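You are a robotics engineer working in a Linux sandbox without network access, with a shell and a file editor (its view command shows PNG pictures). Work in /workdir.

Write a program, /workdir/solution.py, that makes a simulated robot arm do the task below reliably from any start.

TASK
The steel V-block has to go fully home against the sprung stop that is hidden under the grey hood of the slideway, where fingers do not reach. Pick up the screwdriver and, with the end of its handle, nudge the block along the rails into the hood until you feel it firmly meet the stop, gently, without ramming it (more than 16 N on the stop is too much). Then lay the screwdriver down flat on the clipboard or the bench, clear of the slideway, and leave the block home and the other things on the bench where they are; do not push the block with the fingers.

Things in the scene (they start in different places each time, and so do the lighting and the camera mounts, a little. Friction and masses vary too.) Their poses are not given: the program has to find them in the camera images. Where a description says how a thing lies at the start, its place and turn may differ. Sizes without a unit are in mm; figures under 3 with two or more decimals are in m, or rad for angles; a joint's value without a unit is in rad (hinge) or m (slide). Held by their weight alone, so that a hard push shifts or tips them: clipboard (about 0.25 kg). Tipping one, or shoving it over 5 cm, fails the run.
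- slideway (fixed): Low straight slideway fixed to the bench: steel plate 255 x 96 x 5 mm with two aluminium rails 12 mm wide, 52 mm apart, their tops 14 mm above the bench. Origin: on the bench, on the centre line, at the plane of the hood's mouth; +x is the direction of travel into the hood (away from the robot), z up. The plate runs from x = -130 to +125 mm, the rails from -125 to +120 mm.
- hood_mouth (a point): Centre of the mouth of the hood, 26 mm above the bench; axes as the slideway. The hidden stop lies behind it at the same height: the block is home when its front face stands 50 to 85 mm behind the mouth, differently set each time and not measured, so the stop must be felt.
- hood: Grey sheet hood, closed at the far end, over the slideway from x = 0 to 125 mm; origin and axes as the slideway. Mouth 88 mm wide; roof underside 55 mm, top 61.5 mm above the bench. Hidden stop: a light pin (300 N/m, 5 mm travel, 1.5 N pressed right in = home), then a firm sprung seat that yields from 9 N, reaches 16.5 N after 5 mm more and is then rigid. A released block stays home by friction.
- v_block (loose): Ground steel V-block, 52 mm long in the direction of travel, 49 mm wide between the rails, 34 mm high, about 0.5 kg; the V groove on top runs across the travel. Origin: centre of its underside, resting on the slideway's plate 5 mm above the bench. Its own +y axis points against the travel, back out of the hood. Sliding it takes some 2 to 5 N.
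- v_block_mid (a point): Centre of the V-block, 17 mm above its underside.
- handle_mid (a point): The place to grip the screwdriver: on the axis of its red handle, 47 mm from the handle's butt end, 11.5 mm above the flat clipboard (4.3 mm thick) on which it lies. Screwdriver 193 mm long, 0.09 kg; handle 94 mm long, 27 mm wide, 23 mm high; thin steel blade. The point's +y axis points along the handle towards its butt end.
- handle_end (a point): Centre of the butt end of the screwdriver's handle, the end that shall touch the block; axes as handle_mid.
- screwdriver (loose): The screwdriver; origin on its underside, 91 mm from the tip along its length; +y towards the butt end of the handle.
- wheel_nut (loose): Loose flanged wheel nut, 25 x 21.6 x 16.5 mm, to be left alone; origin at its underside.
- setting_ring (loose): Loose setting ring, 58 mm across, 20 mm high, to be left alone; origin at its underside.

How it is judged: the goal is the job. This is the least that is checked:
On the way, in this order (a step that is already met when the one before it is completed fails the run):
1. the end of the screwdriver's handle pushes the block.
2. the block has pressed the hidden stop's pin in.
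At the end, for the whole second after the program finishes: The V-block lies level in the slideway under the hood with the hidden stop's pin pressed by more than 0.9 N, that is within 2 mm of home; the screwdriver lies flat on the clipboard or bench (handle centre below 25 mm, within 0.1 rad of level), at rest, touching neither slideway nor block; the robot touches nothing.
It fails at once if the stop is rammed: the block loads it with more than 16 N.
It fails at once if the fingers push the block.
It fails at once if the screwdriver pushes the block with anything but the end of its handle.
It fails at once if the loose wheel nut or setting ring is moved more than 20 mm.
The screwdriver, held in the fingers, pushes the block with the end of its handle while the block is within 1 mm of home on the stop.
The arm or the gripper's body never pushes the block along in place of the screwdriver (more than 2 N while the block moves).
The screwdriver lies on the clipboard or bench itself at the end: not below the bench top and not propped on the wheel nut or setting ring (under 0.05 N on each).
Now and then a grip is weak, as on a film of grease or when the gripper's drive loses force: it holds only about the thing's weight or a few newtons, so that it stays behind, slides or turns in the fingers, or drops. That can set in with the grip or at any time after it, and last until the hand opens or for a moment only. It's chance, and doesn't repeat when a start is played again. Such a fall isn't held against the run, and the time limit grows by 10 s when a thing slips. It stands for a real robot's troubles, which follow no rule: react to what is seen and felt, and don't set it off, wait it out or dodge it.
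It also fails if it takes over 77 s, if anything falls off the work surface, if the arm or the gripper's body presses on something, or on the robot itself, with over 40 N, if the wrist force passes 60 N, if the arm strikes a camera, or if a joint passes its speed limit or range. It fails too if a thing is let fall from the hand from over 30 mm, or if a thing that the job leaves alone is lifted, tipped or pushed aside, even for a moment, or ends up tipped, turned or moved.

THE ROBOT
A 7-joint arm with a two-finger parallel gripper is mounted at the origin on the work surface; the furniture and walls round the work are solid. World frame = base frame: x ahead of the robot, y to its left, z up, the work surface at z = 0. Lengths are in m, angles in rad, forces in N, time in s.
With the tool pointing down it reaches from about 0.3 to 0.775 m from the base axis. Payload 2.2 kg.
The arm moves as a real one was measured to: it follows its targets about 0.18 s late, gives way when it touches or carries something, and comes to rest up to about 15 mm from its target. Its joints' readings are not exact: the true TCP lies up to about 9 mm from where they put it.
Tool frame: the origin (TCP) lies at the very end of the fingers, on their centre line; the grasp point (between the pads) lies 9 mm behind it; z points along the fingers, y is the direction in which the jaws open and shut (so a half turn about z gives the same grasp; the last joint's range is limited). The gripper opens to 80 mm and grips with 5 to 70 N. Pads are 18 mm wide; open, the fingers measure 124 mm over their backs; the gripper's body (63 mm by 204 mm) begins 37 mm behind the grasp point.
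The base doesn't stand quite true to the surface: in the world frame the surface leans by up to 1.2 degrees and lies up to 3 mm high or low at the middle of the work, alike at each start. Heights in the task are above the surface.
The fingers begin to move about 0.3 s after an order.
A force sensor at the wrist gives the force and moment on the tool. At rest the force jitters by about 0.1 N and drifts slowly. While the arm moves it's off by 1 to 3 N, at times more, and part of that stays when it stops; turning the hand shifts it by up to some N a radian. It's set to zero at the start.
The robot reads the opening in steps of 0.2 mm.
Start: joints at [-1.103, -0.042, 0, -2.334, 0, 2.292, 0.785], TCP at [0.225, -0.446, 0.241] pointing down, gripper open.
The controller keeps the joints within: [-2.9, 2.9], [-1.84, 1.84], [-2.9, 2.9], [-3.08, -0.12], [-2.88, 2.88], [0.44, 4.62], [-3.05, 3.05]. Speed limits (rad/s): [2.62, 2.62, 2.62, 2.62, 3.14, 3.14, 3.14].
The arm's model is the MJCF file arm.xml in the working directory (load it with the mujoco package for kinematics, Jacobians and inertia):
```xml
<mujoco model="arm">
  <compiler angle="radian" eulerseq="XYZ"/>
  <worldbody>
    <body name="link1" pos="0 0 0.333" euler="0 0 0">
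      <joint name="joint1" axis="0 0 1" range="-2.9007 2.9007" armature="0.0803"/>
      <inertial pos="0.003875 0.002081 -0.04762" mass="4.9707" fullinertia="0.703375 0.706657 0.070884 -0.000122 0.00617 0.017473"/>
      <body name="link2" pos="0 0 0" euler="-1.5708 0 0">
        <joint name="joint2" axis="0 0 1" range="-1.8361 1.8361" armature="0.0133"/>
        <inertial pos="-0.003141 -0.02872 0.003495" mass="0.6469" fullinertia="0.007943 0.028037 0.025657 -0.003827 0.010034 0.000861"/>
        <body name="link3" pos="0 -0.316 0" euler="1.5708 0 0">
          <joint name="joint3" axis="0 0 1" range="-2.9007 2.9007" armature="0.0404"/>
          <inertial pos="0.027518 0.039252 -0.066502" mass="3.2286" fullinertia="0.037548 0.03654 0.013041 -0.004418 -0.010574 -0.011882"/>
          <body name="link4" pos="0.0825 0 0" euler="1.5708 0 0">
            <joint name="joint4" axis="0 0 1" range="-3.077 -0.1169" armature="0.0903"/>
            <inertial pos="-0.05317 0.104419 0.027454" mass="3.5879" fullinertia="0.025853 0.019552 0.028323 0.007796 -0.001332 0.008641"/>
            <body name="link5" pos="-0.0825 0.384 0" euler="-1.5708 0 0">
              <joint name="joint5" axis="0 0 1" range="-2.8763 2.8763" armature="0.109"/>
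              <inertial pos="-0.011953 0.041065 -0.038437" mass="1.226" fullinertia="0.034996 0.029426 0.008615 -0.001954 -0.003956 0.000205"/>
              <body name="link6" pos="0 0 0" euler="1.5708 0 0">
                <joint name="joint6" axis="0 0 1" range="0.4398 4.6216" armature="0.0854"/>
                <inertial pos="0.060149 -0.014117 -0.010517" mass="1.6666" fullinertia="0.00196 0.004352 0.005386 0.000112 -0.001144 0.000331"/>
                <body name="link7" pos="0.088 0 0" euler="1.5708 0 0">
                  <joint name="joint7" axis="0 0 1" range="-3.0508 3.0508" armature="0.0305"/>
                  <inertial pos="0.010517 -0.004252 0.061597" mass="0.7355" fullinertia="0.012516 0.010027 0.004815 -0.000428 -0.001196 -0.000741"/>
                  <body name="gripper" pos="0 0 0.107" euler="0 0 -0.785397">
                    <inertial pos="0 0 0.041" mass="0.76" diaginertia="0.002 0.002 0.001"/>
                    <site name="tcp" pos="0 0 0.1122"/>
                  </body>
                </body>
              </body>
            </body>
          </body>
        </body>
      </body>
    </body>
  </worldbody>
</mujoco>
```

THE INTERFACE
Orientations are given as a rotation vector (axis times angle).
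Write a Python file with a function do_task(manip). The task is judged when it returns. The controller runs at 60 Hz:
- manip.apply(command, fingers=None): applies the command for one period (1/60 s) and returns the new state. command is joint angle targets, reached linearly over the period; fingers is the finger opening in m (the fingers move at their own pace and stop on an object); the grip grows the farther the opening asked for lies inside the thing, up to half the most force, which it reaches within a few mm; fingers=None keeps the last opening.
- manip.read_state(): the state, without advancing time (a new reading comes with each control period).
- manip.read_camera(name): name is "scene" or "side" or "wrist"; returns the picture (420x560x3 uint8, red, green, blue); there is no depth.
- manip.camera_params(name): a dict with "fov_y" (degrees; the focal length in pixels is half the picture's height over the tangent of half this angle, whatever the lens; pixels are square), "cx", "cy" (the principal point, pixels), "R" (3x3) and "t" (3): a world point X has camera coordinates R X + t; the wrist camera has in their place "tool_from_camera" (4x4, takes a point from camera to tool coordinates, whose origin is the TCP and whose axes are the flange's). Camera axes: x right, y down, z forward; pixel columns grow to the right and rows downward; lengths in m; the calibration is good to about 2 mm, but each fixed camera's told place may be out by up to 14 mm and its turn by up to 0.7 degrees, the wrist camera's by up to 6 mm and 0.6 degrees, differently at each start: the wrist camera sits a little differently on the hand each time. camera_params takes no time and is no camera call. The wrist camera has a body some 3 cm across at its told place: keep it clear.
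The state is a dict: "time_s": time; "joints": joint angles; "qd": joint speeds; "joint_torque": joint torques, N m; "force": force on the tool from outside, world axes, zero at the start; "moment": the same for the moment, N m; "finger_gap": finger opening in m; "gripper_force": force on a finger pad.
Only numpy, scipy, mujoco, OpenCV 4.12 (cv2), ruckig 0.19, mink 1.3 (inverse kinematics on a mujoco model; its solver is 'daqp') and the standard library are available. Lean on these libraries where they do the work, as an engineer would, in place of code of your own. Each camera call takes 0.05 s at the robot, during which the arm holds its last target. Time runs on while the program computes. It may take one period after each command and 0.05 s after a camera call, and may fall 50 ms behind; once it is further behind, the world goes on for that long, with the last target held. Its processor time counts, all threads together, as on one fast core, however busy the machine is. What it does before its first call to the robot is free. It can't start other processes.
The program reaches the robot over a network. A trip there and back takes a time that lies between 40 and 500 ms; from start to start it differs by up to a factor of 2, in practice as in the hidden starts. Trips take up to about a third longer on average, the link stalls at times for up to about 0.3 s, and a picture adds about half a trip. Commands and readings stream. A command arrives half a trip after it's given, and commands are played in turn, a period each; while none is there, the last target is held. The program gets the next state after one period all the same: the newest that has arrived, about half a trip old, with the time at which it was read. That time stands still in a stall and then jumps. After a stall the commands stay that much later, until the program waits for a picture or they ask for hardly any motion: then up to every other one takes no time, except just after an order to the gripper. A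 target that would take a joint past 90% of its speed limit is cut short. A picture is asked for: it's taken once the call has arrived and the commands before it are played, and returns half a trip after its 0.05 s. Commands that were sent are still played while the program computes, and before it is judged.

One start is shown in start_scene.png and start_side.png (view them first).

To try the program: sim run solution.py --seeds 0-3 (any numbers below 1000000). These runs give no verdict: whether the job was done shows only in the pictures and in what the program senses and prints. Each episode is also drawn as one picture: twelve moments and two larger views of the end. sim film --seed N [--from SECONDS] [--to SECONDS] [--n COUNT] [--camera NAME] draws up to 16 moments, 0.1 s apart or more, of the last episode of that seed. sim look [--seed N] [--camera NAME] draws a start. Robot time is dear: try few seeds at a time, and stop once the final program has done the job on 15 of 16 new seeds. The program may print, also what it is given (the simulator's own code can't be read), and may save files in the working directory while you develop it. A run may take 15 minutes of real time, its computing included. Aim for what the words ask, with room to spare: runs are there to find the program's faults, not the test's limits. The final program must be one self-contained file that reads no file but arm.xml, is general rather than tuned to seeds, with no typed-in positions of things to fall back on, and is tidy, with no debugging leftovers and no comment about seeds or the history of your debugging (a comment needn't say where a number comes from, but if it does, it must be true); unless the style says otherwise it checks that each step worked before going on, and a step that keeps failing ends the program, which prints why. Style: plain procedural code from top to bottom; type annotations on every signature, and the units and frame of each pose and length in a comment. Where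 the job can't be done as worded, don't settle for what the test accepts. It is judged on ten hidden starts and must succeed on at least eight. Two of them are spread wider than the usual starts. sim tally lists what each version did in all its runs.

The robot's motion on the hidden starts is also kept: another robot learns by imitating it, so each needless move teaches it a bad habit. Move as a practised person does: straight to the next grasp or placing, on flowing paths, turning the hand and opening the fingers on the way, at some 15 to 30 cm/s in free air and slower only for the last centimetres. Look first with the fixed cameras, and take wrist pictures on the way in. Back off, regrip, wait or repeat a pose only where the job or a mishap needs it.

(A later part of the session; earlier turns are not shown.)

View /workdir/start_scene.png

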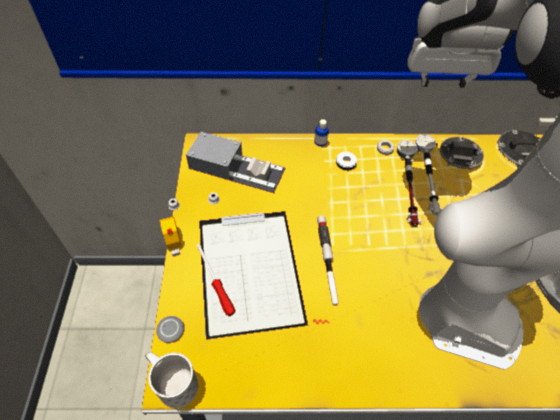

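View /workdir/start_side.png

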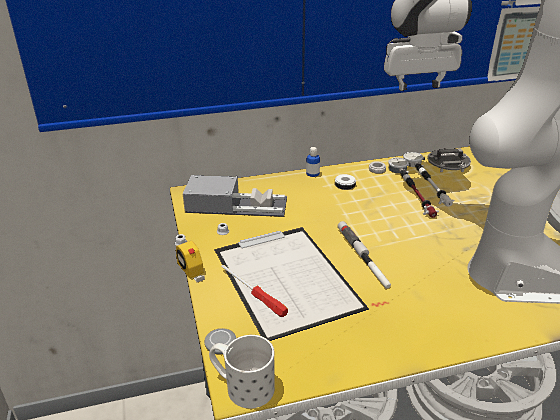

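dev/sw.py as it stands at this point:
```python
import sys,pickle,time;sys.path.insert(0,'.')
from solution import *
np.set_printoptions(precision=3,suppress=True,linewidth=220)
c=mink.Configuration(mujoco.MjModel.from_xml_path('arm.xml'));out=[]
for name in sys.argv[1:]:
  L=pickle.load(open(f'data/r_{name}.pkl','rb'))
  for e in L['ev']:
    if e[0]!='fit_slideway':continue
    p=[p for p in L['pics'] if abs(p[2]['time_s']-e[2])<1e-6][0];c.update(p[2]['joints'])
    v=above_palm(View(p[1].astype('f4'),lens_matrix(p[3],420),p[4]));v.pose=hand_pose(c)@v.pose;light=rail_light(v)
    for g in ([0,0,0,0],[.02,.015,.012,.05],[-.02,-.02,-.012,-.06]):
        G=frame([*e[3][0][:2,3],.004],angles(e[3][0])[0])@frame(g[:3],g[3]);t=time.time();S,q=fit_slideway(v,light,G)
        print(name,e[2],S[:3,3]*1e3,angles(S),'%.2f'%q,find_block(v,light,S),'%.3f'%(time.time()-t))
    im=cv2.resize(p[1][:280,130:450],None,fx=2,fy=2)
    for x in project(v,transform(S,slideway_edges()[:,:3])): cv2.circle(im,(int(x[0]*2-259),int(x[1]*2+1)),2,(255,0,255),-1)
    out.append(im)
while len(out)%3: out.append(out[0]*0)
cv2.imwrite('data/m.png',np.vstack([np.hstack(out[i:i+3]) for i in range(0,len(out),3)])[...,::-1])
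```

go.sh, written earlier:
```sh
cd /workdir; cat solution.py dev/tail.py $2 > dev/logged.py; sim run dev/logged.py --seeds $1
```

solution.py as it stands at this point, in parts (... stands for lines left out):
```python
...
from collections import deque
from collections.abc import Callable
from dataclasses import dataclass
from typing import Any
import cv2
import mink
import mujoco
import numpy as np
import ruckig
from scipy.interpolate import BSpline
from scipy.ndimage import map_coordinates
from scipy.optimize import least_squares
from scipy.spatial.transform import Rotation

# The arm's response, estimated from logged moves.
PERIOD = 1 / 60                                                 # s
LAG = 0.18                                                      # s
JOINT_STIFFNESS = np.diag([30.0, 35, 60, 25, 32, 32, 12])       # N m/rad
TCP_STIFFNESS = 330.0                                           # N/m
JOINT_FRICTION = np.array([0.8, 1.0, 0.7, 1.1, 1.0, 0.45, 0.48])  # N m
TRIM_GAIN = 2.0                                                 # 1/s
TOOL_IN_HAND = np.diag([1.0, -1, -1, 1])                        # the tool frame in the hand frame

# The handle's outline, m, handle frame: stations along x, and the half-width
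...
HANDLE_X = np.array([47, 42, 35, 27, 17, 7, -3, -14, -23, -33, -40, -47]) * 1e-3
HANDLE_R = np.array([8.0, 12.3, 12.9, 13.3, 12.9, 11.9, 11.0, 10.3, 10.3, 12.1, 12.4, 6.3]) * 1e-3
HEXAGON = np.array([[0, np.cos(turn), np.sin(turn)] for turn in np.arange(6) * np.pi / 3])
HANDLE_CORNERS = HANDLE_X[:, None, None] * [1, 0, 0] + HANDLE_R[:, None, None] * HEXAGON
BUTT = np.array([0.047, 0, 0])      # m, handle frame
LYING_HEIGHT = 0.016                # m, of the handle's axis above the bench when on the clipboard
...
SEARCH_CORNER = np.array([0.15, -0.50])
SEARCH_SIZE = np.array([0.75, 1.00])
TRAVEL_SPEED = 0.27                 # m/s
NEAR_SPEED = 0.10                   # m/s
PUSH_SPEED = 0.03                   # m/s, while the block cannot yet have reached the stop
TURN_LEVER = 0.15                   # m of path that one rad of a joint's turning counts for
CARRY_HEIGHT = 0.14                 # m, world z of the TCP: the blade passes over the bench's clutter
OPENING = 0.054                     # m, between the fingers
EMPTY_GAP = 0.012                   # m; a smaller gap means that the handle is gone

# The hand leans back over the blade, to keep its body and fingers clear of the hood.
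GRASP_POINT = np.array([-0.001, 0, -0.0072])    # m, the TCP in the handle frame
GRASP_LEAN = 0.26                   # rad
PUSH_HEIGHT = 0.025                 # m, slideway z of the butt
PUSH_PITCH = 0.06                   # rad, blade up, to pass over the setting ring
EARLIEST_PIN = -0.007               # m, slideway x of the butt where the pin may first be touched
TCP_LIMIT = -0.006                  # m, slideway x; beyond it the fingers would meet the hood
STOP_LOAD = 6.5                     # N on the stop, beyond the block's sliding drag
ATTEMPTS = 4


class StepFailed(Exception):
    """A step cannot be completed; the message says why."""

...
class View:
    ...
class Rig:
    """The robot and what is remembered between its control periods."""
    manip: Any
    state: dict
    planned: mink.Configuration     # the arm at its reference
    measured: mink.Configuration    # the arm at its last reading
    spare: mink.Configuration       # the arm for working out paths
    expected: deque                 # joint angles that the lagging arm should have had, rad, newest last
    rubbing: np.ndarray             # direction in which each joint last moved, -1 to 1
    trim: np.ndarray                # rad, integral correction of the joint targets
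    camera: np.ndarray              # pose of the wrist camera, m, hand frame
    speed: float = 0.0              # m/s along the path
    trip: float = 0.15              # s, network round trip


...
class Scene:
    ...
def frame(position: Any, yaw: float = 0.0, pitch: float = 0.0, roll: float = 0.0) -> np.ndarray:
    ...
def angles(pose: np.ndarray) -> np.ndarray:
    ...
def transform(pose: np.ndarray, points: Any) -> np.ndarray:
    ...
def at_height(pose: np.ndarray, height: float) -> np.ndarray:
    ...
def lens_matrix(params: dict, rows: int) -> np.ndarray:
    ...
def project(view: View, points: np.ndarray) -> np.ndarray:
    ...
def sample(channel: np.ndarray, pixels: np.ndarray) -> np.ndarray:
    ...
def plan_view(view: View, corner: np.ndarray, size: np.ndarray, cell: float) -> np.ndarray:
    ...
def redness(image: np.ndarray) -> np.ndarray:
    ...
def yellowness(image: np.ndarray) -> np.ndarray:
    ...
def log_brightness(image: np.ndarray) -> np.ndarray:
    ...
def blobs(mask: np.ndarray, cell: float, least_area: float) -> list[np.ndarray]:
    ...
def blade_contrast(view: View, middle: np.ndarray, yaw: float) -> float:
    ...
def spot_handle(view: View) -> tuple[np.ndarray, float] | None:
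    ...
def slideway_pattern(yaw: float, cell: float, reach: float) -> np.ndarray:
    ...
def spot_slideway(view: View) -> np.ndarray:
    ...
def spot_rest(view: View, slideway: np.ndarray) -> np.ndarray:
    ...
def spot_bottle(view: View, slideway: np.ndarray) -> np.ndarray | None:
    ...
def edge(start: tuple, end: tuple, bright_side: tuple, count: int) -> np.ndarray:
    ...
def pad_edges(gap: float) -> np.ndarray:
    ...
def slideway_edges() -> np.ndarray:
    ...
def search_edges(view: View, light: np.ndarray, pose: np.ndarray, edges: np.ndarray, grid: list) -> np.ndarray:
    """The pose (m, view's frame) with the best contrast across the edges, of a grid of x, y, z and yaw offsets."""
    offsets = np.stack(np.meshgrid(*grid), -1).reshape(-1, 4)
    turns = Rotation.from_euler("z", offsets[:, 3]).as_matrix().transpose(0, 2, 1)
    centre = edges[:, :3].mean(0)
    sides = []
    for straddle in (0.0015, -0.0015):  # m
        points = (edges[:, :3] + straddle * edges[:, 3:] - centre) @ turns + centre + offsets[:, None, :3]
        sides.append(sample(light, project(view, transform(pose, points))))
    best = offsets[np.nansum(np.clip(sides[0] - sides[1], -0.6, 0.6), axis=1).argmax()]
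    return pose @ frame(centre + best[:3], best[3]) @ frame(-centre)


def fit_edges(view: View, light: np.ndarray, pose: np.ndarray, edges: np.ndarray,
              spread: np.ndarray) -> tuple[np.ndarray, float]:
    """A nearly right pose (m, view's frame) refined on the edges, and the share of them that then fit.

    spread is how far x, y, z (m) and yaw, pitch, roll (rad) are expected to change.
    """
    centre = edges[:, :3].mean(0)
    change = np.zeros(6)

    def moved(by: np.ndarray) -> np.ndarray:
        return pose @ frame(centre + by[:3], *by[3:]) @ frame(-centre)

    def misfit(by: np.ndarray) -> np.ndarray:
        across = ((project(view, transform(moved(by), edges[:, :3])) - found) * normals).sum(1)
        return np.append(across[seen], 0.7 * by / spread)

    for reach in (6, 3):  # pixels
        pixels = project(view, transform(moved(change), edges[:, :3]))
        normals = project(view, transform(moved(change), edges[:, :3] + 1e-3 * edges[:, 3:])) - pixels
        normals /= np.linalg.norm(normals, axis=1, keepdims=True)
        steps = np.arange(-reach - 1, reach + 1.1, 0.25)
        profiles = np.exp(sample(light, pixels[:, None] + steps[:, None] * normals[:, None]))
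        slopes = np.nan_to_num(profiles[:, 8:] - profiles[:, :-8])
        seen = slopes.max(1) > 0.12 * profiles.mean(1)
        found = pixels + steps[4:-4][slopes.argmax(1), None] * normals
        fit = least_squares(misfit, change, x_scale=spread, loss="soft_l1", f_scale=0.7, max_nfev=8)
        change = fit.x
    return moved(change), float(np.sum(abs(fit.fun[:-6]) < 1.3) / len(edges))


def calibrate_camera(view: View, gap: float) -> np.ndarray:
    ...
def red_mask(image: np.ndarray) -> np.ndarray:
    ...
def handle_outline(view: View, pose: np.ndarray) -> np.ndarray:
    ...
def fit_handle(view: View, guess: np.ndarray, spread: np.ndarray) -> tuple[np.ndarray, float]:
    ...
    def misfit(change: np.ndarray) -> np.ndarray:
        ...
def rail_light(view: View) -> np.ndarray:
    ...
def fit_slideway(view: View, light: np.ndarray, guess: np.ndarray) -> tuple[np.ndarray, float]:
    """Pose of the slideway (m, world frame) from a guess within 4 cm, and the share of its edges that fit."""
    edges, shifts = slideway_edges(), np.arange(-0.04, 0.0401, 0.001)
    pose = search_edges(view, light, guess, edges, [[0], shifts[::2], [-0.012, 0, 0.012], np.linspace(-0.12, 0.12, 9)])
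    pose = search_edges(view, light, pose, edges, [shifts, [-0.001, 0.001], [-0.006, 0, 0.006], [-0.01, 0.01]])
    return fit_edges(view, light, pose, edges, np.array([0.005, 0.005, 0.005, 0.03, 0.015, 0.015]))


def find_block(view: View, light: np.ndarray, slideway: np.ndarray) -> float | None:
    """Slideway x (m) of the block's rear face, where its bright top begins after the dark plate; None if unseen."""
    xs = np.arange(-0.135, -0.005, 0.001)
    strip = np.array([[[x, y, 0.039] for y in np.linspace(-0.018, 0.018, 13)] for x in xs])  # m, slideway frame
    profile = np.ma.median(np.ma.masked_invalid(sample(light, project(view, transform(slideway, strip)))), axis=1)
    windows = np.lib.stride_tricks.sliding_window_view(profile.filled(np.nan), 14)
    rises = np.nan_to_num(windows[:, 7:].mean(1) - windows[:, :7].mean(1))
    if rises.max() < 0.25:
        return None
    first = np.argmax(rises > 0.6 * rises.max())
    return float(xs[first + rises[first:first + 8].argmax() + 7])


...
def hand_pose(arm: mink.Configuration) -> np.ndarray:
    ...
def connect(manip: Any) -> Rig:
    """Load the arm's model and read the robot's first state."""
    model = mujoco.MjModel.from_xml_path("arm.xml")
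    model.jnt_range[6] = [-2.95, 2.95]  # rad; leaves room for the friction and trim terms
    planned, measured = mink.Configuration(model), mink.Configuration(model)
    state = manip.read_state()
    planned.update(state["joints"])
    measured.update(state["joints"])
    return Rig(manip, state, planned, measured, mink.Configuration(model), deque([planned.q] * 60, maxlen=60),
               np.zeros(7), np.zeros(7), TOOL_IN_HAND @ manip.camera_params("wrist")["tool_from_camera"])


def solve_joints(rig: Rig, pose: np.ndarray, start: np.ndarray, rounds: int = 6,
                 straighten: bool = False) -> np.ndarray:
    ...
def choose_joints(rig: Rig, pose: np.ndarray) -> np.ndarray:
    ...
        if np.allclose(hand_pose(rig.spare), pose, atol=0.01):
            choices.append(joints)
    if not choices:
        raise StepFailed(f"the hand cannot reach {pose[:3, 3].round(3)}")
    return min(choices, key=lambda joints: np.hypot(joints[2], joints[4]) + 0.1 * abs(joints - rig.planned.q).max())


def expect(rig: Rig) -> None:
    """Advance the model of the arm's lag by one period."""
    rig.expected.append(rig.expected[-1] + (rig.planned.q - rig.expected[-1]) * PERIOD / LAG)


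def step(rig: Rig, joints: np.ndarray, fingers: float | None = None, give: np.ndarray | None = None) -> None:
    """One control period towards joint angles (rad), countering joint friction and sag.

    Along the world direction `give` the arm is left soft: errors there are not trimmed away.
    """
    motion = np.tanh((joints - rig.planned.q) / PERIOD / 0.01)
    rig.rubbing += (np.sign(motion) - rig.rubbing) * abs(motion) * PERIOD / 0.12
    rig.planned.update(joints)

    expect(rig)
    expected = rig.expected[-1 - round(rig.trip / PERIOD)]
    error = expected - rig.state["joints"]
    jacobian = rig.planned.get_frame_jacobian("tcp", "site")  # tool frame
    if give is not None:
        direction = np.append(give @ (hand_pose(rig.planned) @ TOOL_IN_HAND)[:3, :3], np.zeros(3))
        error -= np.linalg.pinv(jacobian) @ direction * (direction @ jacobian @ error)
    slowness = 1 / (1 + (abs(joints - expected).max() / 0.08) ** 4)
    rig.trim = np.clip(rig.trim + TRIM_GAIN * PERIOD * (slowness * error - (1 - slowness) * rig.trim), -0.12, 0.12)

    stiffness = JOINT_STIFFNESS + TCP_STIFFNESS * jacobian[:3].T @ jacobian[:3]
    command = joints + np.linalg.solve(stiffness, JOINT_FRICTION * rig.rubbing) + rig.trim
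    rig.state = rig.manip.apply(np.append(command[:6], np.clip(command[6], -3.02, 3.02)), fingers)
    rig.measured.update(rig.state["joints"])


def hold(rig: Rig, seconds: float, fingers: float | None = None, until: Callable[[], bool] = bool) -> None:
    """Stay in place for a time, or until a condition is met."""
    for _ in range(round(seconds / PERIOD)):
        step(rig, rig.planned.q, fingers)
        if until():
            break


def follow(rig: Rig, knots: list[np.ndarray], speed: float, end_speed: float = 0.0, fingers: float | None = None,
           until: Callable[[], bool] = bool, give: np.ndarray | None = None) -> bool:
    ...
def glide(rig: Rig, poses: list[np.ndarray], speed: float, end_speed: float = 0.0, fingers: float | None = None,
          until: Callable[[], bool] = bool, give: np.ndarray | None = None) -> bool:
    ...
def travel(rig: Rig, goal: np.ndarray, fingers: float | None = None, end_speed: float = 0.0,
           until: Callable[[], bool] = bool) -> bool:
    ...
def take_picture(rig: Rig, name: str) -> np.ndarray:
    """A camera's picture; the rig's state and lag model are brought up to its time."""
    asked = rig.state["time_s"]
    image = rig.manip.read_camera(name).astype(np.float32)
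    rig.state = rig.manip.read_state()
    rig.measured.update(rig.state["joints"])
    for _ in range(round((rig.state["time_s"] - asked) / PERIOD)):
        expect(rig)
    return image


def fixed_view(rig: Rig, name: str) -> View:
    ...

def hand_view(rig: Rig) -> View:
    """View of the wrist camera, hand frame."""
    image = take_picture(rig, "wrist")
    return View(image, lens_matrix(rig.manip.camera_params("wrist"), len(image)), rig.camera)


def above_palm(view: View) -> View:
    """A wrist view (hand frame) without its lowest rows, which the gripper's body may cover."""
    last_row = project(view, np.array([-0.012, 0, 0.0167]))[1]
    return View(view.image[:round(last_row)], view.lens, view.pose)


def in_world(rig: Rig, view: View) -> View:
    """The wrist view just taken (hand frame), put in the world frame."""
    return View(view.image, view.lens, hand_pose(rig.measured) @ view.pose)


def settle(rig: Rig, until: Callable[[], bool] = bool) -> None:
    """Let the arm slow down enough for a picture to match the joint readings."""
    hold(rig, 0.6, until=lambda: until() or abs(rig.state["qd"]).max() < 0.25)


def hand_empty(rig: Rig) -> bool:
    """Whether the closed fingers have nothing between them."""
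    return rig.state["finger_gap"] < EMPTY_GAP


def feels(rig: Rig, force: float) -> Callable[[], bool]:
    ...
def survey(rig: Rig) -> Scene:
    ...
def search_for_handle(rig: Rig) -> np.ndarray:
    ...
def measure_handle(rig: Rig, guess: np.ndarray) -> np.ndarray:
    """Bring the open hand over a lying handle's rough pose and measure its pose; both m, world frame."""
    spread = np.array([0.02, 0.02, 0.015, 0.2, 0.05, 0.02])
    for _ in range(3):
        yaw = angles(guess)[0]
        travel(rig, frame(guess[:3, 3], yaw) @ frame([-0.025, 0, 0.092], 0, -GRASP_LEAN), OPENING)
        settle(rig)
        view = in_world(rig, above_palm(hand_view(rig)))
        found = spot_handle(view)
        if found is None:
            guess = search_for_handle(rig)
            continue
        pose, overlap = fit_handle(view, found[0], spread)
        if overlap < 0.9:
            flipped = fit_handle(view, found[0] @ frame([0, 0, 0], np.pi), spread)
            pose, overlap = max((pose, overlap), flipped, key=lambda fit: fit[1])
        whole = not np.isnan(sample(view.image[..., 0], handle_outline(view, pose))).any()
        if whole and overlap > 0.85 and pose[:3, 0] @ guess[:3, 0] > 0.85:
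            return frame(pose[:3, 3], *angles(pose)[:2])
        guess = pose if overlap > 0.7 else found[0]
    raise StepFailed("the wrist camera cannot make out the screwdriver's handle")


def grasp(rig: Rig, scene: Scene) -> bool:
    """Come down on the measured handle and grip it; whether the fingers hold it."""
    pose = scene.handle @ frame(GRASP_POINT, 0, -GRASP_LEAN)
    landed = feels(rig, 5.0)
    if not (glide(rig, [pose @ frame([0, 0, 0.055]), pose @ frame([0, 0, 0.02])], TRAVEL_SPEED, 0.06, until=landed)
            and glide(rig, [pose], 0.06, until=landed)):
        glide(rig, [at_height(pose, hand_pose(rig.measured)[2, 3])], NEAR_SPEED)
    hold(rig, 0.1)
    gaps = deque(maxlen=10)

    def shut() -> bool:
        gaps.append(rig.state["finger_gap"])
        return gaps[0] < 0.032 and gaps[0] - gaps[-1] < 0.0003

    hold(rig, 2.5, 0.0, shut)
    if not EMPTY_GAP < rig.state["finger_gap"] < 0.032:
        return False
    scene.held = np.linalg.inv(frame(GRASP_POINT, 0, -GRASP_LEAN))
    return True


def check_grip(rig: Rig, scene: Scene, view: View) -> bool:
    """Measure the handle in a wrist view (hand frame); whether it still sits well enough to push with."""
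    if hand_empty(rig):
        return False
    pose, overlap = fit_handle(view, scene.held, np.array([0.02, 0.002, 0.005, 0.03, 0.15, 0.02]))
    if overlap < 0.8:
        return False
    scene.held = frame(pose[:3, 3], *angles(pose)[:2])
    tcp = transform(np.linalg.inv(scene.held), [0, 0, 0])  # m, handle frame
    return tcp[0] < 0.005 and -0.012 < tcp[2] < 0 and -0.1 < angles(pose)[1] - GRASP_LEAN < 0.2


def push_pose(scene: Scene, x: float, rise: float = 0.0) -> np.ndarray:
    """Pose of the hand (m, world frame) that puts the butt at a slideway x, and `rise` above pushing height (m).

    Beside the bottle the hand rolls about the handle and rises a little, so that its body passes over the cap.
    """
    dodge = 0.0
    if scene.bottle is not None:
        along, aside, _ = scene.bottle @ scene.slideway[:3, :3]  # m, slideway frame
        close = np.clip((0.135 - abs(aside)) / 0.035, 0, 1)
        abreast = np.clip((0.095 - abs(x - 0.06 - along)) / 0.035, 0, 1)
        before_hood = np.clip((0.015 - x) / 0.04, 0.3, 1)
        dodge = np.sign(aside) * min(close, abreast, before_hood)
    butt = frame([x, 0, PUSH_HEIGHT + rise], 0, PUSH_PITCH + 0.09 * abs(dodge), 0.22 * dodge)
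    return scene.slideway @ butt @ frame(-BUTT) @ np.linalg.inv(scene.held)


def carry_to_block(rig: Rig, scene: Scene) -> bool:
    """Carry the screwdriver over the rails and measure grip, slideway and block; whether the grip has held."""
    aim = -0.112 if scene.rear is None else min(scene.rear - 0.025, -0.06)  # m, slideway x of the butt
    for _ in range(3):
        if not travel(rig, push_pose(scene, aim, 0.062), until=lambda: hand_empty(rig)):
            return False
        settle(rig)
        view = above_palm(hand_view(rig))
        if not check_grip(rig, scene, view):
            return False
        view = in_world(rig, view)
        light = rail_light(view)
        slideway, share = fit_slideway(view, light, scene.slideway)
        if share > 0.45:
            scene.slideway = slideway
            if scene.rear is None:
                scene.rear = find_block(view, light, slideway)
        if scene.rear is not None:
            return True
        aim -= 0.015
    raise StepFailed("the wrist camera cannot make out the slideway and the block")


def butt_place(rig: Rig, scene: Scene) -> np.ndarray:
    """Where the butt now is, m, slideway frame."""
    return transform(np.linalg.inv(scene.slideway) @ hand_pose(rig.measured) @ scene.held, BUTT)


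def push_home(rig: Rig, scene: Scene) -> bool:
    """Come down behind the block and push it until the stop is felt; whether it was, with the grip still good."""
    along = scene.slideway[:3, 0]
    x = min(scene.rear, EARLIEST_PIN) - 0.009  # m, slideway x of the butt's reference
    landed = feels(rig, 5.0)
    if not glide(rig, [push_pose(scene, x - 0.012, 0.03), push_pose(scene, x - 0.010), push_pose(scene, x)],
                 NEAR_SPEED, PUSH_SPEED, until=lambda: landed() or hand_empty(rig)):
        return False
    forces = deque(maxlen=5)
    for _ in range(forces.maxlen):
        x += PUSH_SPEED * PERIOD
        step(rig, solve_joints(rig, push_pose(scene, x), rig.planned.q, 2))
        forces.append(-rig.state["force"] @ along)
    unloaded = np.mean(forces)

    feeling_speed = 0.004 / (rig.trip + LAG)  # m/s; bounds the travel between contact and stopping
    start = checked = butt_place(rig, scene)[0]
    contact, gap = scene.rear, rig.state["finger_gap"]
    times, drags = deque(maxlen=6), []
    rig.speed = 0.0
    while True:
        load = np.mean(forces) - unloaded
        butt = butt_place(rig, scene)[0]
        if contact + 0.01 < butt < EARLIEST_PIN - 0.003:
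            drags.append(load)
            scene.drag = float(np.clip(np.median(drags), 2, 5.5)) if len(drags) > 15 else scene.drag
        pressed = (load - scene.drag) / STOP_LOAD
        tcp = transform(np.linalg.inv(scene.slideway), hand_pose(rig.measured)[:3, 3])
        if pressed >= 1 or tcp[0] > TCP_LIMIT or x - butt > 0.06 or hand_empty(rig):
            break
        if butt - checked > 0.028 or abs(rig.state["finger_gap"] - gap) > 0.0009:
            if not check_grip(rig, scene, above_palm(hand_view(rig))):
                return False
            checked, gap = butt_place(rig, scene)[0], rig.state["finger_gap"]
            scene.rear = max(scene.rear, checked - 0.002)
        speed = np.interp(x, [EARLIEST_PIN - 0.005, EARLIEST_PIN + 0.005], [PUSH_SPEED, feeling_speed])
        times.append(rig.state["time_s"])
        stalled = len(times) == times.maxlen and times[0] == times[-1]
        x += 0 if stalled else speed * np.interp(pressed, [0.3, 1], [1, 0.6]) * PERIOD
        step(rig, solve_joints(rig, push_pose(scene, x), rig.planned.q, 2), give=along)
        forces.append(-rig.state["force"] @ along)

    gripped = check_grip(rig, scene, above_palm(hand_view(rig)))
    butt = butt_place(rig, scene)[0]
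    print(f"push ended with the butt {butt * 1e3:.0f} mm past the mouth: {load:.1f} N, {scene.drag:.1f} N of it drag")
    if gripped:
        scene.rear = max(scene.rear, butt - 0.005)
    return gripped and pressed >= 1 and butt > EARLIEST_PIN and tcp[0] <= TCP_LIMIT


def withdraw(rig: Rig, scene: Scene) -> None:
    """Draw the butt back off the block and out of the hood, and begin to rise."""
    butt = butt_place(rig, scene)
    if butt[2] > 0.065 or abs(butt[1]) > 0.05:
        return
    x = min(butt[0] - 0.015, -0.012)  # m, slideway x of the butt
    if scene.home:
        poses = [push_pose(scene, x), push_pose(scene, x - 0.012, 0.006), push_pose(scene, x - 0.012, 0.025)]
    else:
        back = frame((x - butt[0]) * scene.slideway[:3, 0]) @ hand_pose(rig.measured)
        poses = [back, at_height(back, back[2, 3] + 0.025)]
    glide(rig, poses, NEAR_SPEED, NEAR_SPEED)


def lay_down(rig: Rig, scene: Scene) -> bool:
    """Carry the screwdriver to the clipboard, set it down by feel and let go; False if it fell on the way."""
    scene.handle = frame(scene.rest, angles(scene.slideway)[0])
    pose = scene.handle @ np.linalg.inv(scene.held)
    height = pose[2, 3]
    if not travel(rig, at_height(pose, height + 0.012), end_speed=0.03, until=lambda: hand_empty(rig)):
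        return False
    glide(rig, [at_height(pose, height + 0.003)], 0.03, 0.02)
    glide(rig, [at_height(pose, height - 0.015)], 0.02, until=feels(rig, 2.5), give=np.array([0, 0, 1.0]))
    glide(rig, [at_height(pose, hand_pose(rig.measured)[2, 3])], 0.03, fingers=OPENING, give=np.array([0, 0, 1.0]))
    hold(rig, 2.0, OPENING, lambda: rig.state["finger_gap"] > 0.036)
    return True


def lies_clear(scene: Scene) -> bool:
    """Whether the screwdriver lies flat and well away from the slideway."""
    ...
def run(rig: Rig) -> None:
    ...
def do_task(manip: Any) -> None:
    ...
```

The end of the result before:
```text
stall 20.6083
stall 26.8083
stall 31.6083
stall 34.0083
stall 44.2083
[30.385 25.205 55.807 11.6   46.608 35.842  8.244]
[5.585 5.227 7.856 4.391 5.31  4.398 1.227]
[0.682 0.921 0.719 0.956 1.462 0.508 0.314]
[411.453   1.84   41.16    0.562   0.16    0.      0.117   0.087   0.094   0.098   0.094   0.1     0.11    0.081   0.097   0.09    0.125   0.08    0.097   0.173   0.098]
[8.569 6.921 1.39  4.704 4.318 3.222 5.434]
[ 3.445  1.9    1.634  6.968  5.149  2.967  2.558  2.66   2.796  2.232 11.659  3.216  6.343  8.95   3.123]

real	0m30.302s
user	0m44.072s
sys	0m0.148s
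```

```bash
cd /workdir; python - <<'E'
s=open('solution.py').read()
a=s.index('def expect');b=s.index('def hold')
s=s[:a]+'''def step(rig: Rig, joints: np.ndarray, fingers: float | None = None, give: np.ndarray | None = None) -> None:
    """One control period towards joint angles (rad), countering the arm's lag, inertia, friction and sag.

    Along the world direction `give` the arm is left soft: errors there are not trimmed away.
    """
    rig.planned.update(joints)
    acceleration = (joints - rig.course[-1]) / SMOOTHING ** 2 - 2 * rig.velocity / SMOOTHING
    rig.velocity += acceleration * PERIOD
    rig.course.append(rig.course[-1] + rig.velocity * PERIOD)
    motion = np.tanh(rig.velocity / 0.01)
    rig.rubbing += (np.sign(motion) - rig.rubbing) * abs(motion) * PERIOD / 0.07

    due = rig.course[-2 - round(rig.trip / PERIOD)]
    error = due - rig.state["joints"]
    jacobian = rig.planned.get_frame_jacobian("tcp", "site")  # tool frame
    if give is not None:
        direction = np.append(give @ (hand_pose(rig.planned) @ TOOL_IN_HAND)[:3, :3], np.zeros(3))
        error -= np.linalg.pinv(jacobian) @ direction * (direction @ jacobian @ error)
    slowness = 1 / (1 + (abs(joints - due).max() / 0.05) ** 4)
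    rig.trim = np.clip(rig.trim + TRIM_GAIN * PERIOD * (slowness * error - (1 - slowness) * rig.trim), -0.12, 0.12)

    stiffness = JOINT_STIFFNESS + TCP_STIFFNESS * jacobian[:3].T @ jacobian[:3]
    torque = rig.planned.get_inertia_matrix() @ acceleration + JOINT_FRICTION * rig.rubbing
    command = rig.course[-1] + LAG * rig.velocity + np.linalg.solve(stiffness, torque) + rig.trim
    rig.state = rig.manip.apply(np.append(command[:6], np.clip(command[6], -3.02, 3.02)), fingers)
    rig.measured.update(rig.state["joints"])


'''+s[b:]
s=s.replace("    expected: deque                 # joint angles that the lagging arm should have had, rad, newest last\n","    course: deque                   # rad, the smoothed reference of the latest periods, newest last\n    velocity: np.ndarray            # rad/s, of the smoothed reference\n")
s=s.replace("               np.zeros(7), np.zeros(7), TOOL_IN_HAND","               *np.zeros((3, 7)), TOOL_IN_HAND")
s=s.replace("LAG = 0.18                                                      # s\n","LAG = 0.16                                                      # s\nSMOOTHING = 0.05                                                # s, time constant of the reference's filter\n")
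s=s.replace('''    """A camera's picture; the rig's state and lag model are brought up to its time."""
    asked = rig.state["time_s"]
''','''    """A camera's picture; the rig's state is brought up to its time."""
''').replace('''    for _ in range(round((rig.state["time_s"] - asked) / PERIOD)):
        expect(rig)
''','')
open('solution.py','w').write(s)
E
cat > dev/cl.py <<'E'
import sys,time;sys.path.insert(0,'.')
import solution;from solution import *
np.set_printoptions(precision=1,suppress=True,linewidth=220)
PS=[np.r_[36,26,83,23,54,35,11.7,6.7,6.5,9.5,6.8,5.3,4,1.8,.89,.93,1.08,1.2,1.74,.5,.47,434,6,35,.9],np.r_[30,25,56,11.6,47,36,8.2,5.6,5.2,7.9,4.4,5.3,4.4,1.2,.68,.92,.72,.96,1.46,.5,.31,411,1.8,41,.56]]
class M:
    def __init__(s,x):
        s.x=x;s.q=np.array([-1.103,-0.042,0,-2.334,0,2.292,0.785]);s.v=s.q*0;s.z=s.q*0;s.U=deque([s.q]*9);s.m=mujoco.MjModel.from_xml_path('arm.xml');s.d=mujoco.MjData(s.m);s.t=0;s.E=[];s.C=[]
    def read_state(s): return dict(joints=s.q,time_s=s.t,qd=s.v)
    def camera_params(s,n): return {'tool_from_camera':np.eye(4)}
    def apply(s,c,f):
        s.C.append(c);s.U.append(c);u=s.U.popleft();x=s.x;m,d=s.m,s.d;h=1/240
        d.qpos[:]=s.q;d.qvel[:]=0;mujoco.mj_forward(m,d);g=d.qfrc_bias.copy();d.qvel[:]=s.v;mujoco.mj_forward(m,d);C=d.qfrc_bias-g;Mm=np.zeros((7,7))
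        for j in range(7): mujoco.mj_mulM(m,d,Mm[j],np.eye(7)[j])
        J=np.zeros((6,7));mujoco.mj_jacBody(m,d,J[:3],J[3:],m.body('gripper').id);a,b=J[:3].T@J[:3],J[3:].T@J[3:]
        K=np.diag(x[:7])+x[21]*a+x[22]*b;D=np.diag(x[7:14])+x[23]*a+x[24]*b
        for _ in range(4):
            s.v=np.linalg.solve(Mm+h*D+h*h*K,Mm@s.v+h*(K@(u-s.q)-x[14:21]*s.z-C));dq=h*s.v;s.q=s.q+dq;s.z=s.z+(np.sign(dq)-s.z)*(1-np.exp(-abs(dq)/.0007))
        s.t+=1/60;s.E.append((hand_pose(r.planned)[:3,3],d.site_xpos[0].copy()));return s.read_state()
G=frame(GRASP_POINT,0,-GRASP_LEAN);held=np.linalg.inv(G)
for lag in eval(sys.argv[1]):
 solution.LAG=lag
 for x in PS:
  for pos,yaw in (([.47,.25],-.5),([.42,.1],2.8),([.45,.05],1)):
    m=M(x);r=connect(m);r.trip=.14;H=frame([*pos,.016],yaw);er=lambda:(m.E[-1][1]-m.E[-1][0])*1e3
    travel(r,H@frame([-.025,0,.092],0,-GRASP_LEAN));t=m.t;settle(r);o=['settle %.2f'%(m.t-t),er()];hold(r,.2);o.append(er());n=len(m.E)
    glide(r,[H@G@frame([0,0,.055]),H@G@frame([0,0,.02])],.27,.06);glide(r,[H@G],.06);hold(r,.8);o+=['grasp',er(),'under %.1f'%(1e3*(m.E[-1][0][2]-min(e[1][2] for e in m.E[n:])))]
    S=frame([.6,-.15,0],.3);sc=Scene(H,S,None,None,held)
    travel(r,push_pose(sc,-.112,.062));t=m.t;settle(r);o+=['settle %.2f'%(m.t-t),er()];hold(r,.2);n=len(m.E);X=-.088
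    glide(r,[push_pose(sc,X-.012,.03),push_pose(sc,X-.01),push_pose(sc,X)],.1,.03)
    for X in np.arange(X,-.04,.0005): step(r,solve_joints(r,push_pose(sc,X),r.planned.q,2))
    o+=['under %.1f'%(1e3*(m.E[-1][0][2]-min(e[1][2] for e in m.E[n:]))),'cmdv',abs(np.diff(m.C,axis=0)).max(0)*60]
    print(lag,*o)
E
python dev/cl.py "[.12,.15,.18]"
```

```text
0.12 settle 0.02 [-0.3 -8.8  2.1] [-1.4 -1.6  0.1] grasp [ 1.6  0.6 -1.6] under 1.6 settle 0.07 [0.2 2.6 3.8] under 1.3 cmdv [0.8 0.7 0.3 0.4 0.6 0.5 1.5]
0.12 settle 0.17 [-1.  -4.2  0.4] [-0.3 -1.5 -0.4] grasp [-0.8  0.1 -0.4] under 0.5 settle 0.07 [-0.9  1.4  4.7] under 1.3 cmdv [0.9 0.7 0.3 0.4 0.7 0.7 1.7]
0.12 settle 0.13 [-0.5 -1.8  0.6] [-0.2 -0.3 -0.1] grasp [ 1.8 -0.3 -2.2] under 2.3 settle 0.03 [-2.4  4.1  9. ] under 1.3 cmdv [1.1 1.  0.5 0.5 1.  0.8 1.3]
0.12 settle 0.03 [-0.5 -8.1  1.3] [-1.9 -1.  -0.4] grasp [ 1.3  0.5 -1.4] under 1.5 settle 0.08 [-0.5  1.5  3.2] under 0.9 cmdv [0.8 0.7 0.3 0.4 0.6 0.5 1.5]
0.12 settle 0.22 [-0.8 -3.5  0.1] [-0.5 -0.2 -0.3] grasp [-0.9  0.1 -0.6] under 0.6 settle 0.12 [-0.8  1.6  2.8] under 0.8 cmdv [0.9 0.7 0.3 0.4 0.7 0.7 1.7]
0.12 settle 0.17 [-0.9 -1.8  0. ] [-0.7  0.3 -0.2] grasp [ 1.5 -0.1 -1.6] under 1.7 settle 0.03 [-1.5  4.5  9.1] under 0.9 cmdv [1.1 1.  0.5 0.5 1.  0.8 1.3]
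0.15 settle 0.02 [-1.9 -4.   0.9] [-1.4 -0.6 -0.3] grasp [ 1.2  0.5 -0.2] under 0.2 settle 0.03 [-1.6 -0.5  3.5] under 0.3 cmdv [0.9 0.8 0.3 0.4 0.6 0.6 1.6]
0.15 settle 0.12 [-1.4 -2.3 -0.1] [-0.2 -2.2 -0.4] grasp [-0.9  0.   0.7] under -0.7 settle 0.02 [-2.1 -1.7  5.5] under 0.4 cmdv [1.  0.8 0.3 0.4 0.7 0.8 1.9]
0.15 settle 0.10 [-0.9  0.5 -0.2] [-0.4 -0.1 -0.4] grasp [ 1.6 -0.4 -0.7] under 0.7 settle 0.02 [-3.6  0.8  7.2] under 0.3 cmdv [1.2 0.9 0.5 0.5 1.  0.8 1.3]
0.15 settle 0.02 [-1.8 -4.5  0.4] [-2.1  0.  -0.6] grasp [1.  0.3 0.2] under -0.2 settle 0.03 [-1.9 -1.3  3.7] under 0.2 cmdv [0.9 0.8 0.3 0.4 0.6 0.6 1.6]
0.15 settle 0.15 [-1.2 -2.3 -0.3] [-0.5 -1.4 -0.3] grasp [-0.5  0.1  0.6] under -0.6 settle 0.07 [-1.9 -0.9  2.6] under 0.2 cmdv [1.  0.8 0.3 0.4 0.7 0.8 1.9]
0.15 settle 0.13 [-1.3  0.4 -0.7] [-0.8  0.2 -0.6] grasp [ 1.2 -0.3 -0.1] under 0.2 settle 0.03 [-2.7  0.8  5.9] under 0.2 cmdv [1.2 0.9 0.5 0.5 1.  0.8 1.3]
0.18 settle 0.02 [-3.6  0.8 -0.2] [-1.5  0.5 -0.6] grasp [1.2 0.3 0.9] under -0.9 settle 0.02 [-3.9 -4.3  2.5] under 0.5 cmdv [1.  0.8 0.4 0.4 0.6 0.6 1.7]
0.18 settle 0.08 [-1.8  0.4 -0.8] [-0.3 -1.5 -0.7] grasp [-0.8 -0.3  1.8] under -1.8 settle 0.02 [-3.7 -5.8  3.2] under 0.4 cmdv [1.1 0.8 0.3 0.4 0.8 0.9 2.1]
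0.18 settle 0.08 [-1.4  3.7 -1.2] [-0.8  0.9 -1.3] grasp [ 1.2 -0.5  0.4] under -0.3 settle 0.02 [-4.9 -3.   4. ] under 0.5 cmdv [1.3 1.  0.6 0.5 1.1 0.8 1.4]
0.18 settle 0.02 [-3.6  0.5 -0.7] [-2.2  1.3 -1. ] grasp [1.1 0.2 1.2] under -0.8 settle 0.02 [-4.2 -5.1  2.8] under 1.1 cmdv [1.  0.8 0.4 0.4 0.6 0.6 1.7]
0.18 settle 0.12 [-1.6  0.3 -1. ] [-0.3 -1.1 -0.7] grasp [-0.6 -0.1  1.6] under -1.6 settle 0.03 [-3.3 -4.7  2.3] under 1.0 cmdv [1.1 0.8 0.3 0.4 0.8 0.9 2.1]
0.18 settle 0.10 [-1.7  3.2 -1.6] [-1.3  1.1 -1.5] grasp [ 1.1 -0.5  0.7] under -0.2 settle 0.03 [-3.9 -2.9  2.7] under 0.8 cmdv [1.3 1.  0.6 0.5 1.1 0.8 1.4]
```

```bash
cd /workdir; python - <<'E'
s=open('solution.py').read()
def rep(a,b,new,incl=False):
    global s
    i=s.index(a);j=s.index(b,i);s=s[:i]+new+s[j:]
s=s.replace("LAG = 0.16 ","LAG = 0.15 ")
s=s.replace("PUSH_HEIGHT = 0.025                 # m, slideway z of the butt\nPUSH_PITCH = 0.06 ","PUSH_HEIGHT = 0.0205                # m, slideway z of the TCP: the fingertips pass over the rails\nPUSH_PITCH = 0.05 ")
s=s.replace("STOP_LOAD = 6.5 ","STOP_LOAD = 7.0 ")
s=s.replace("STOP_LOAD =","CHECK_GAP = 0.020                   # m from the TCP to where the block was last seen, at which the grip is checked\nSTOP_LOAD =")
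s=s.replace("for straddle in (0.0015, -0.0015):","for straddle in (0.0018, -0.0018):")
s=s.replace('''    return moved(change), float(np.sum(abs(fit.fun[:-6]) < 1.3) / len(edges))''','''    visible = np.isfinite(profiles).all(1).sum()
    return moved(change), float(np.sum(abs(fit.fun[:-6]) < 1.3) / max(visible, len(edges) / 2))''')
s=s.replace("and the share of them that then fit.","and the share of those in sight that then fit.")
rep("    edges, shifts = slideway_edges()","\n\n\ndef find_block",'''    edges, shifts = slideway_edges(), np.arange(-0.04, 0.0401, 0.002)
    pose, heights = guess, np.linspace(-0.018, 0.018, 7)
    for _ in range(3):
        pose = search_edges(view, light, pose, edges, [[0], shifts, heights[1::2], np.linspace(-0.12, 0.12, 9)])
        pose = search_edges(view, light, pose, edges, [shifts, [-0.001, 0, 0.001], heights, [0]])
        pose, share = fit_edges(view, light, pose, edges, np.array([0.005, 0.005, 0.008, 0.03, 0.02, 0.02]))
        if share > 0.8:
            break
        pose = frame(pose[:3, 3], angles(pose)[0])
    return pose, share''')
rep("def above_palm","def in_world",'''def unhidden(view: View, roof: np.ndarray | None = None) -> View:
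    """A wrist view (hand frame) without the rows that the gripper's body may cover.

    Nor has it the rows hidden by the hood, if points on the edge of its roof (m, hand frame) are given.
    """
    first = 0 if roof is None else max(round(project(view, roof)[:, 1].max()), 0)
    last = round(project(view, np.array([-0.012, 0, 0.0167]))[1])
    return View(view.image[min(first, last - 60):last], view.lens - min(first, last - 60) * np.outer([0, 1, 0], [0, 0, 1]), view.pose)


''')
s=s.replace('''    first = 0 if roof is None else max(round(project(view, roof)[:, 1].max()), 0)
    last = round(project(view, np.array([-0.012, 0, 0.0167]))[1])
    return View(view.image[min(first, last - 60):last], view.lens - min(first, last - 60) * np.outer([0, 1, 0], [0, 0, 1]), view.pose)
''','''    last = round(project(view, np.array([-0.012, 0, 0.0167]))[1])
    first = 0 if roof is None else round(np.clip(project(view, roof)[:, 1].max(), 0, last - 60))
    return View(view.image[first:last], view.lens - [[0, 0, 0], [0, 0, first], [0, 0, 0]], view.pose)
''')
s=s.replace("above_palm(","unhidden(")
rep("def settle","def hand_empty",'''def settle(rig: Rig) -> None:
    """Let the arm all but stop, so that a picture matches the joint readings."""
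    def still() -> bool:
        speed = np.linalg.norm(rig.measured.get_frame_jacobian("tcp", "site")[:3] @ rig.state["qd"])
        left = np.linalg.norm(hand_pose(rig.measured)[:3, 3] - hand_pose(rig.planned)[:3, 3])
        return speed < 0.025 and left < 0.008 and abs(rig.state["qd"]).max() < 0.12

    hold(rig, 1.2, until=still)


''')
s=s.replace("    hold(rig, 0.1)\n","")
rep("def check_grip","def lay_down",'''def check_grip(rig: Rig, scene: Scene, view: View) -> bool:
    """Measure the handle in a wrist view (hand frame); whether it still sits well enough to push with."""
    if hand_empty(rig):
        return False
    spread = np.array([0.02, 0.002, 0.003, 0.03, 0.15, 0.02])
    pose, overlap = fit_handle(view, scene.held, spread)
    for slide, pitch in ((-0.015, 0), (-0.03, 0), (0, -0.4), (0, -0.8), (0, 0.4)):  # m, rad
        if overlap < 0.92:
            refit = fit_handle(view, scene.held @ frame([slide, 0, 0], 0, pitch), spread)
            pose, overlap = max((pose, overlap), refit, key=lambda fit: fit[1])
    if overlap < 0.8:
        return False
    scene.held = frame(pose[:3, 3], *angles(pose)[:2])
    tcp = np.linalg.inv(scene.held)[:3, 3]  # m, handle frame
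    return -0.012 < tcp[0] < 0.005 and -0.013 < tcp[2] < -0.001 and -0.14 < angles(pose)[1] - GRASP_LEAN < 0.25


def push_pose(scene: Scene, held: np.ndarray, x: float, rise: float = 0.0) -> np.ndarray:
    """Pose of the hand (m, world frame) that puts the butt of a handle held so (m, hand frame) at a slideway x (m).

    The hand is `rise` (m) above pushing height. Beside the bottle it rolls about the handle and rises a little,
    so that its body passes over the cap.
    """
    dodge = 0.0
    if scene.bottle is not None:
        along, aside, _ = scene.bottle @ scene.slideway[:3, :3]  # m, slideway frame
        close = np.clip((0.135 - abs(aside)) / 0.035, 0, 1)
        abreast = np.clip((0.095 - abs(x - 0.06 - along)) / 0.035, 0, 1)
        before_hood = np.clip((0.005 - x) / 0.04, 0.3, 1)
        dodge = np.sign(aside) * min(close, abreast, before_hood)
    hand = frame(-BUTT) @ np.linalg.inv(held)  # m, handle axes at the butt
    height = PUSH_HEIGHT + rise - (frame([0, 0, 0], 0, PUSH_PITCH) @ hand)[2, 3]
    return scene.slideway @ frame([x, 0, height], 0, PUSH_PITCH + 0.08 * abs(dodge), 0.22 * dodge) @ hand


def carry_to_block(rig: Rig, scene: Scene) -> bool:
    """Carry the screwdriver over the rails and measure grip, slideway and block; whether the grip has held."""
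    aim = -0.108 if scene.rear is None else min(scene.rear - 0.025, -0.07)  # m, slideway x of the butt
    for _ in range(3):
        if not travel(rig, push_pose(scene, scene.held, aim, 0.062), until=lambda: hand_empty(rig)):
            return False
        settle(rig)
        view = unhidden(hand_view(rig))
        if not check_grip(rig, scene, view):
            return False
        view = in_world(rig, view)
        light = rail_light(view)
        slideway, share = fit_slideway(view, light, scene.slideway)
        if share > 0.7:
            scene.slideway = slideway
            if scene.rear is None:
                scene.rear = find_block(view, light, slideway)
        if scene.rear is not None:
            return True
        aim -= 0.015
    raise StepFailed("the wrist camera cannot make out the slideway and the block")


def hand_on_slideway(rig: Rig, scene: Scene) -> np.ndarray:
    """Measured pose of the hand, m, slideway frame."""
    return np.linalg.inv(scene.slideway) @ hand_pose(rig.measured)


def check_push(rig: Rig, scene: Scene) -> bool:
    """Look at the handle during the push and note how far the block has come; whether the grip is still good."""
    view = hand_view(rig)
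    hand = hand_on_slideway(rig, scene)
    roof = np.array([[-0.007, y, z] for y in (-0.02, 0.02) for z in (0.055, 0.063)])  # m, slideway frame
    if not check_grip(rig, scene, unhidden(view, transform(np.linalg.inv(hand), roof))):
        return False
    scene.rear = max(scene.rear, transform(hand @ scene.held, BUTT)[0] - 0.001)
    return True


def push_home(rig: Rig, scene: Scene) -> bool:
    """Come down behind the block and push it until the stop is felt; whether it was.

    A handle that slides in the fingers feels just like a sliding block, so it is looked at
    whenever the fingers come near the place where the block was last known to be.
    """
    along, held = scene.slideway[:3, 0], scene.held
    x = min(scene.rear, EARLIEST_PIN) - 0.010  # m, slideway x of the butt's reference
    approach = [push_pose(scene, held, x - back, rise) for back, rise in ((0.010, 0.03), (0.008, 0), (0, 0))]
    landed = feels(rig, 5.0)
    if not glide(rig, approach, NEAR_SPEED, PUSH_SPEED, until=lambda: landed() or hand_empty(rig)):
        return False
    rig.speed = 0.0

    feeling_speed = 0.004 / (rig.trip + LAG)  # m/s; bounds the travel between feeling the stop and halting
    forces, times = deque(maxlen=5), deque(maxlen=6)
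    unloaded, drags = [], []
    while True:
        forces.append(-rig.state["force"] @ scene.slideway[:3, :3])  # N on the block, slideway axes
        times.append(rig.state["time_s"])
        if len(unloaded) < 10:
            unloaded.append(forces[-1])
        load = np.mean(forces, axis=0) - np.median(unloaded, axis=0)
        hand = hand_on_slideway(rig, scene)
        butt = transform(hand @ scene.held, BUTT)[0]
        if load[0] > 1.2 and butt < EARLIEST_PIN - 0.003:
            drags.append(load[0])
            scene.drag = min(np.median(drags), 5.5) if len(drags) > 20 else scene.drag
        pressed = (load[0] - scene.drag) / STOP_LOAD
        if pressed >= 1 and butt > EARLIEST_PIN - 0.005:
            print(f"felt the stop {butt * 1e3:.0f} mm behind the mouth: {load[0]:.1f} N, {scene.drag:.1f} N of it drag")
            return True
        if pressed >= 1 or np.hypot(*load[1:]) > 9 or x - butt > 0.05:
            print("the push is obstructed")
            return False
        if hand_empty(rig) or hand[0, 3] > TCP_LIMIT or (scene.rear - hand[0, 3] < CHECK_GAP
                                                         and not check_push(rig, scene)):
            print("the handle has slipped")
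            return False
        speed = np.interp(x, [EARLIEST_PIN - 0.005, EARLIEST_PIN + 0.005], [PUSH_SPEED, feeling_speed])
        link_stalled = len(times) == times.maxlen and times[0] == times[-1]
        x += 0 if link_stalled else speed * np.interp(pressed, [0.3, 1], [1, 0.6]) * PERIOD
        step(rig, solve_joints(rig, push_pose(scene, held, x), rig.planned.q, 2), give=along)


def withdraw(rig: Rig, scene: Scene) -> None:
    """Draw the butt back off the block and out of the hood, and begin to rise."""
    butt = transform(hand_on_slideway(rig, scene) @ scene.held, BUTT)  # m, slideway frame
    if hand_on_slideway(rig, scene)[2, 3] > 0.07 or abs(butt[1]) > 0.05:
        return
    back = max(butt[0] + 0.010, 0.012)  # m
    offsets = ([-0.5 * back, 0, 0], [-back, 0, 0.004], [-back - 0.003, 0, 0.03])  # m, slideway axes
    poses = [frame(scene.slideway[:3, :3] @ offset) @ hand_pose(rig.measured) for offset in offsets]
    glide(rig, poses, NEAR_SPEED, NEAR_SPEED)


''')
open('solution.py','w').write(s)
E
sed -i 's/above_palm/unhidden/' dev/sw.py; python dev/sw.py 873641; bash dev/go.sh 0-1
```

```text
873641 10.2083 [ 681.168 -139.315    7.534] [ 0.423 -0.002 -0.025] 0.99 -0.07999999999999996 0.064
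873641 10.2083 [ 681.186 -139.328    7.514] [ 0.423 -0.001 -0.023] 0.98 -0.07999999999999996 0.062
873641 10.2083 [ 681.165 -139.309    7.553] [ 0.423 -0.001 -0.024] 0.97 -0.07999999999999996 0.070
873641 23.075 [ 679.748 -144.347    2.279] [ 0.419  0.002 -0.045] 0.98 -0.07799999999999996 0.103
873641 23.075 [ 679.743 -144.343    2.249] [ 0.419  0.001 -0.044] 0.98 -0.07799999999999996 0.088
873641 23.075 [ 679.748 -144.341    2.313] [ 0.419  0.001 -0.046] 0.98 -0.07799999999999996 0.082
873641 36.6083 [ 680.392 -143.954    5.773] [ 0.416  0.003 -0.033] 0.95 -0.07799999999999996 0.060
873641 36.6083 [ 680.378 -143.968    5.796] [ 0.416  0.003 -0.035] 0.97 -0.07799999999999996 0.058
873641 36.6083 [ 680.385 -143.961    5.821] [ 0.416  0.003 -0.035] 0.95 -0.07799999999999996 0.058
seed 0: ran (38.9 s, 0.59 s of it while the program computed)
  peaks (forces smoothed over 0.04 s; joint_speed as a share of its limit): {'wrist_N': 13.71, 'joint_speed': 0.43}
  printed:
      0.0-  0.6 survey: Scene(handle=array([ trip 0.16 bottle [-0.245 -0.103  0.052] slide [ 660. -140.    0.] [0.4 0.  0. ] h [464.7 246.4  16. ] [-0.498  0.     0.   ]
      4.8-  4.8 fit_handle: [481.  249.9  14.1] [-0.496  0.008  0.   ] 0.957
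      4.8-  7.0 grasp: True gap 24.8 F 35
     10.2- 10.2 fit_handle: [-1.1  0.1  8.9] [0.019 0.244 0.004] 0.977
     10.2- 10.2 check_grip: True gap 24.8 F 35
     10.2- 10.2 fit_slideway: [ 680.2 -143.8    7.7] [ 0.416  0.001 -0.032] 0.986
     10.2- 10.2 find_block: -0.080
     13.1- 13.1 fit_handle: [-3.3  0.1  8.7] [ 0.021  0.194 -0.002] 0.962
     13.1- 13.1 check_grip: True gap 24.8 F 35
     14.2- 14.2 fit_handle: [-3.2 -0.   9.1] [0.024 0.203 0.004] 0.966
     14.2- 14.2 check_grip: False gap 24.8 F 35
    the handle has slipped
     10.2- 14.2 push_home: False
     14.2- 14.8 withdraw: None
     14.8- 17.9 lay_down: True
     19.5- 19.5 fit_handle: [515.2 101.7  17.6] [ 0.41   0.017 -0.   ] 0.958
    gripping again: the block is not home yet
     19.5- 21.6 grasp: True gap 24.8 F 35
     25.3- 25.3 fit_handle: [1.4 0.2 8. ] [-0.002  0.247  0.004] 0.974
     25.3- 25.3 check_grip: True gap 24.8 F 35
     25.3- 25.3 fit_slideway: [ 680.1 -142.6    7.4] [ 0.418  0.001 -0.04 ] 0.900
     28.4- 28.4 fit_handle: [-0.1  0.1  7.6] [ 0.001  0.215 -0.008] 0.971
     28.4- 28.4 check_grip: True gap 24.8 F 35
    felt the stop -4 mm behind the mouth: 11.6 N, 4.5 N of it drag
     25.3- 31.1 push_home: True
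     31.1- 31.8 withdraw: None
     31.8- 35.0 lay_down: True
     37.5- 37.5 fit_handle: [513.1 101.6  16.6] [ 0.417  0.016 -0.002] 0.961
    the block is home and the screwdriver is laid down
    log 873641
seed 1: ran (30.52 s, 0.57 s of it while the program computed)
  peaks (forces smoothed over 0.04 s; joint_speed as a share of its limit): {'wrist_N': 12.11, 'joint_speed': 0.28}
  printed:
      0.0-  0.5 survey: Scene(handle=array([ trip 0.10 bottle [-0.117 -0.121  0.052] slide [ 590. -180.    0.] [0.16 0.   0.  ] h [486.9 247.   16. ] [1.155 0.    0.   ]
      4.7-  4.7 fit_handle: [491.5 235.2  15.7] [ 1.141 -0.014  0.001] 0.956
      4.7-  6.8 grasp: True gap 24.8 F 35
      9.9-  9.9 fit_handle: [ 0.5 -0.1  8.1] [-0.002  0.296 -0.001] 0.972
      9.9-  9.9 check_grip: True gap 24.5 F 35
      9.9-  9.9 fit_slideway: [ 590.2 -195.5    7.9] [ 0.177 -0.005 -0.023] 0.972
      9.9-  9.9 find_block: -0.073
     12.7- 12.7 fit_handle: [ 0.5 -0.1  8.5] [-0.002  0.3    0.002] 0.975
     12.7- 12.7 check_grip: True gap 24.5 F 35
     14.0- 14.0 fit_handle: [ 0.4 -0.1  8.4] [-0.004  0.294 -0.004] 0.976
     14.0- 14.0 check_grip: True gap 24.5 F 35
     16.1- 16.1 fit_handle: [ 2.5 -0.2  9.2] [-0.011  0.283 -0.002] 0.977
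     16.1- 16.1 check_grip: True gap 24.5 F 35
    felt the stop 26 mm behind the mouth: 9.9 N, 2.9 N of it drag
      9.9- 17.4 push_home: True
     17.4- 18.3 withdraw: None
     18.3- 21.1 lay_down: True
     22.8- 22.8 fit_handle: [514.1  87.3  15.9] [0.176 0.08  0.003] 0.943
    gripping again: the screwdriver lies badly
     22.8- 24.9 grasp: True gap 24.8 F 35
     24.9- 26.6 lay_down: True
     29.1- 29.1 fit_handle: [512.4  86.   15.4] [0.172 0.038 0.003] 0.933
    the block is home and the screwdriver is laid down
    log 342962
seed 0 drawn, picture: /workdir/pics/film_17_0.png
seed 1 drawn, picture: /workdir/pics/film_17_1.png
2 run
```

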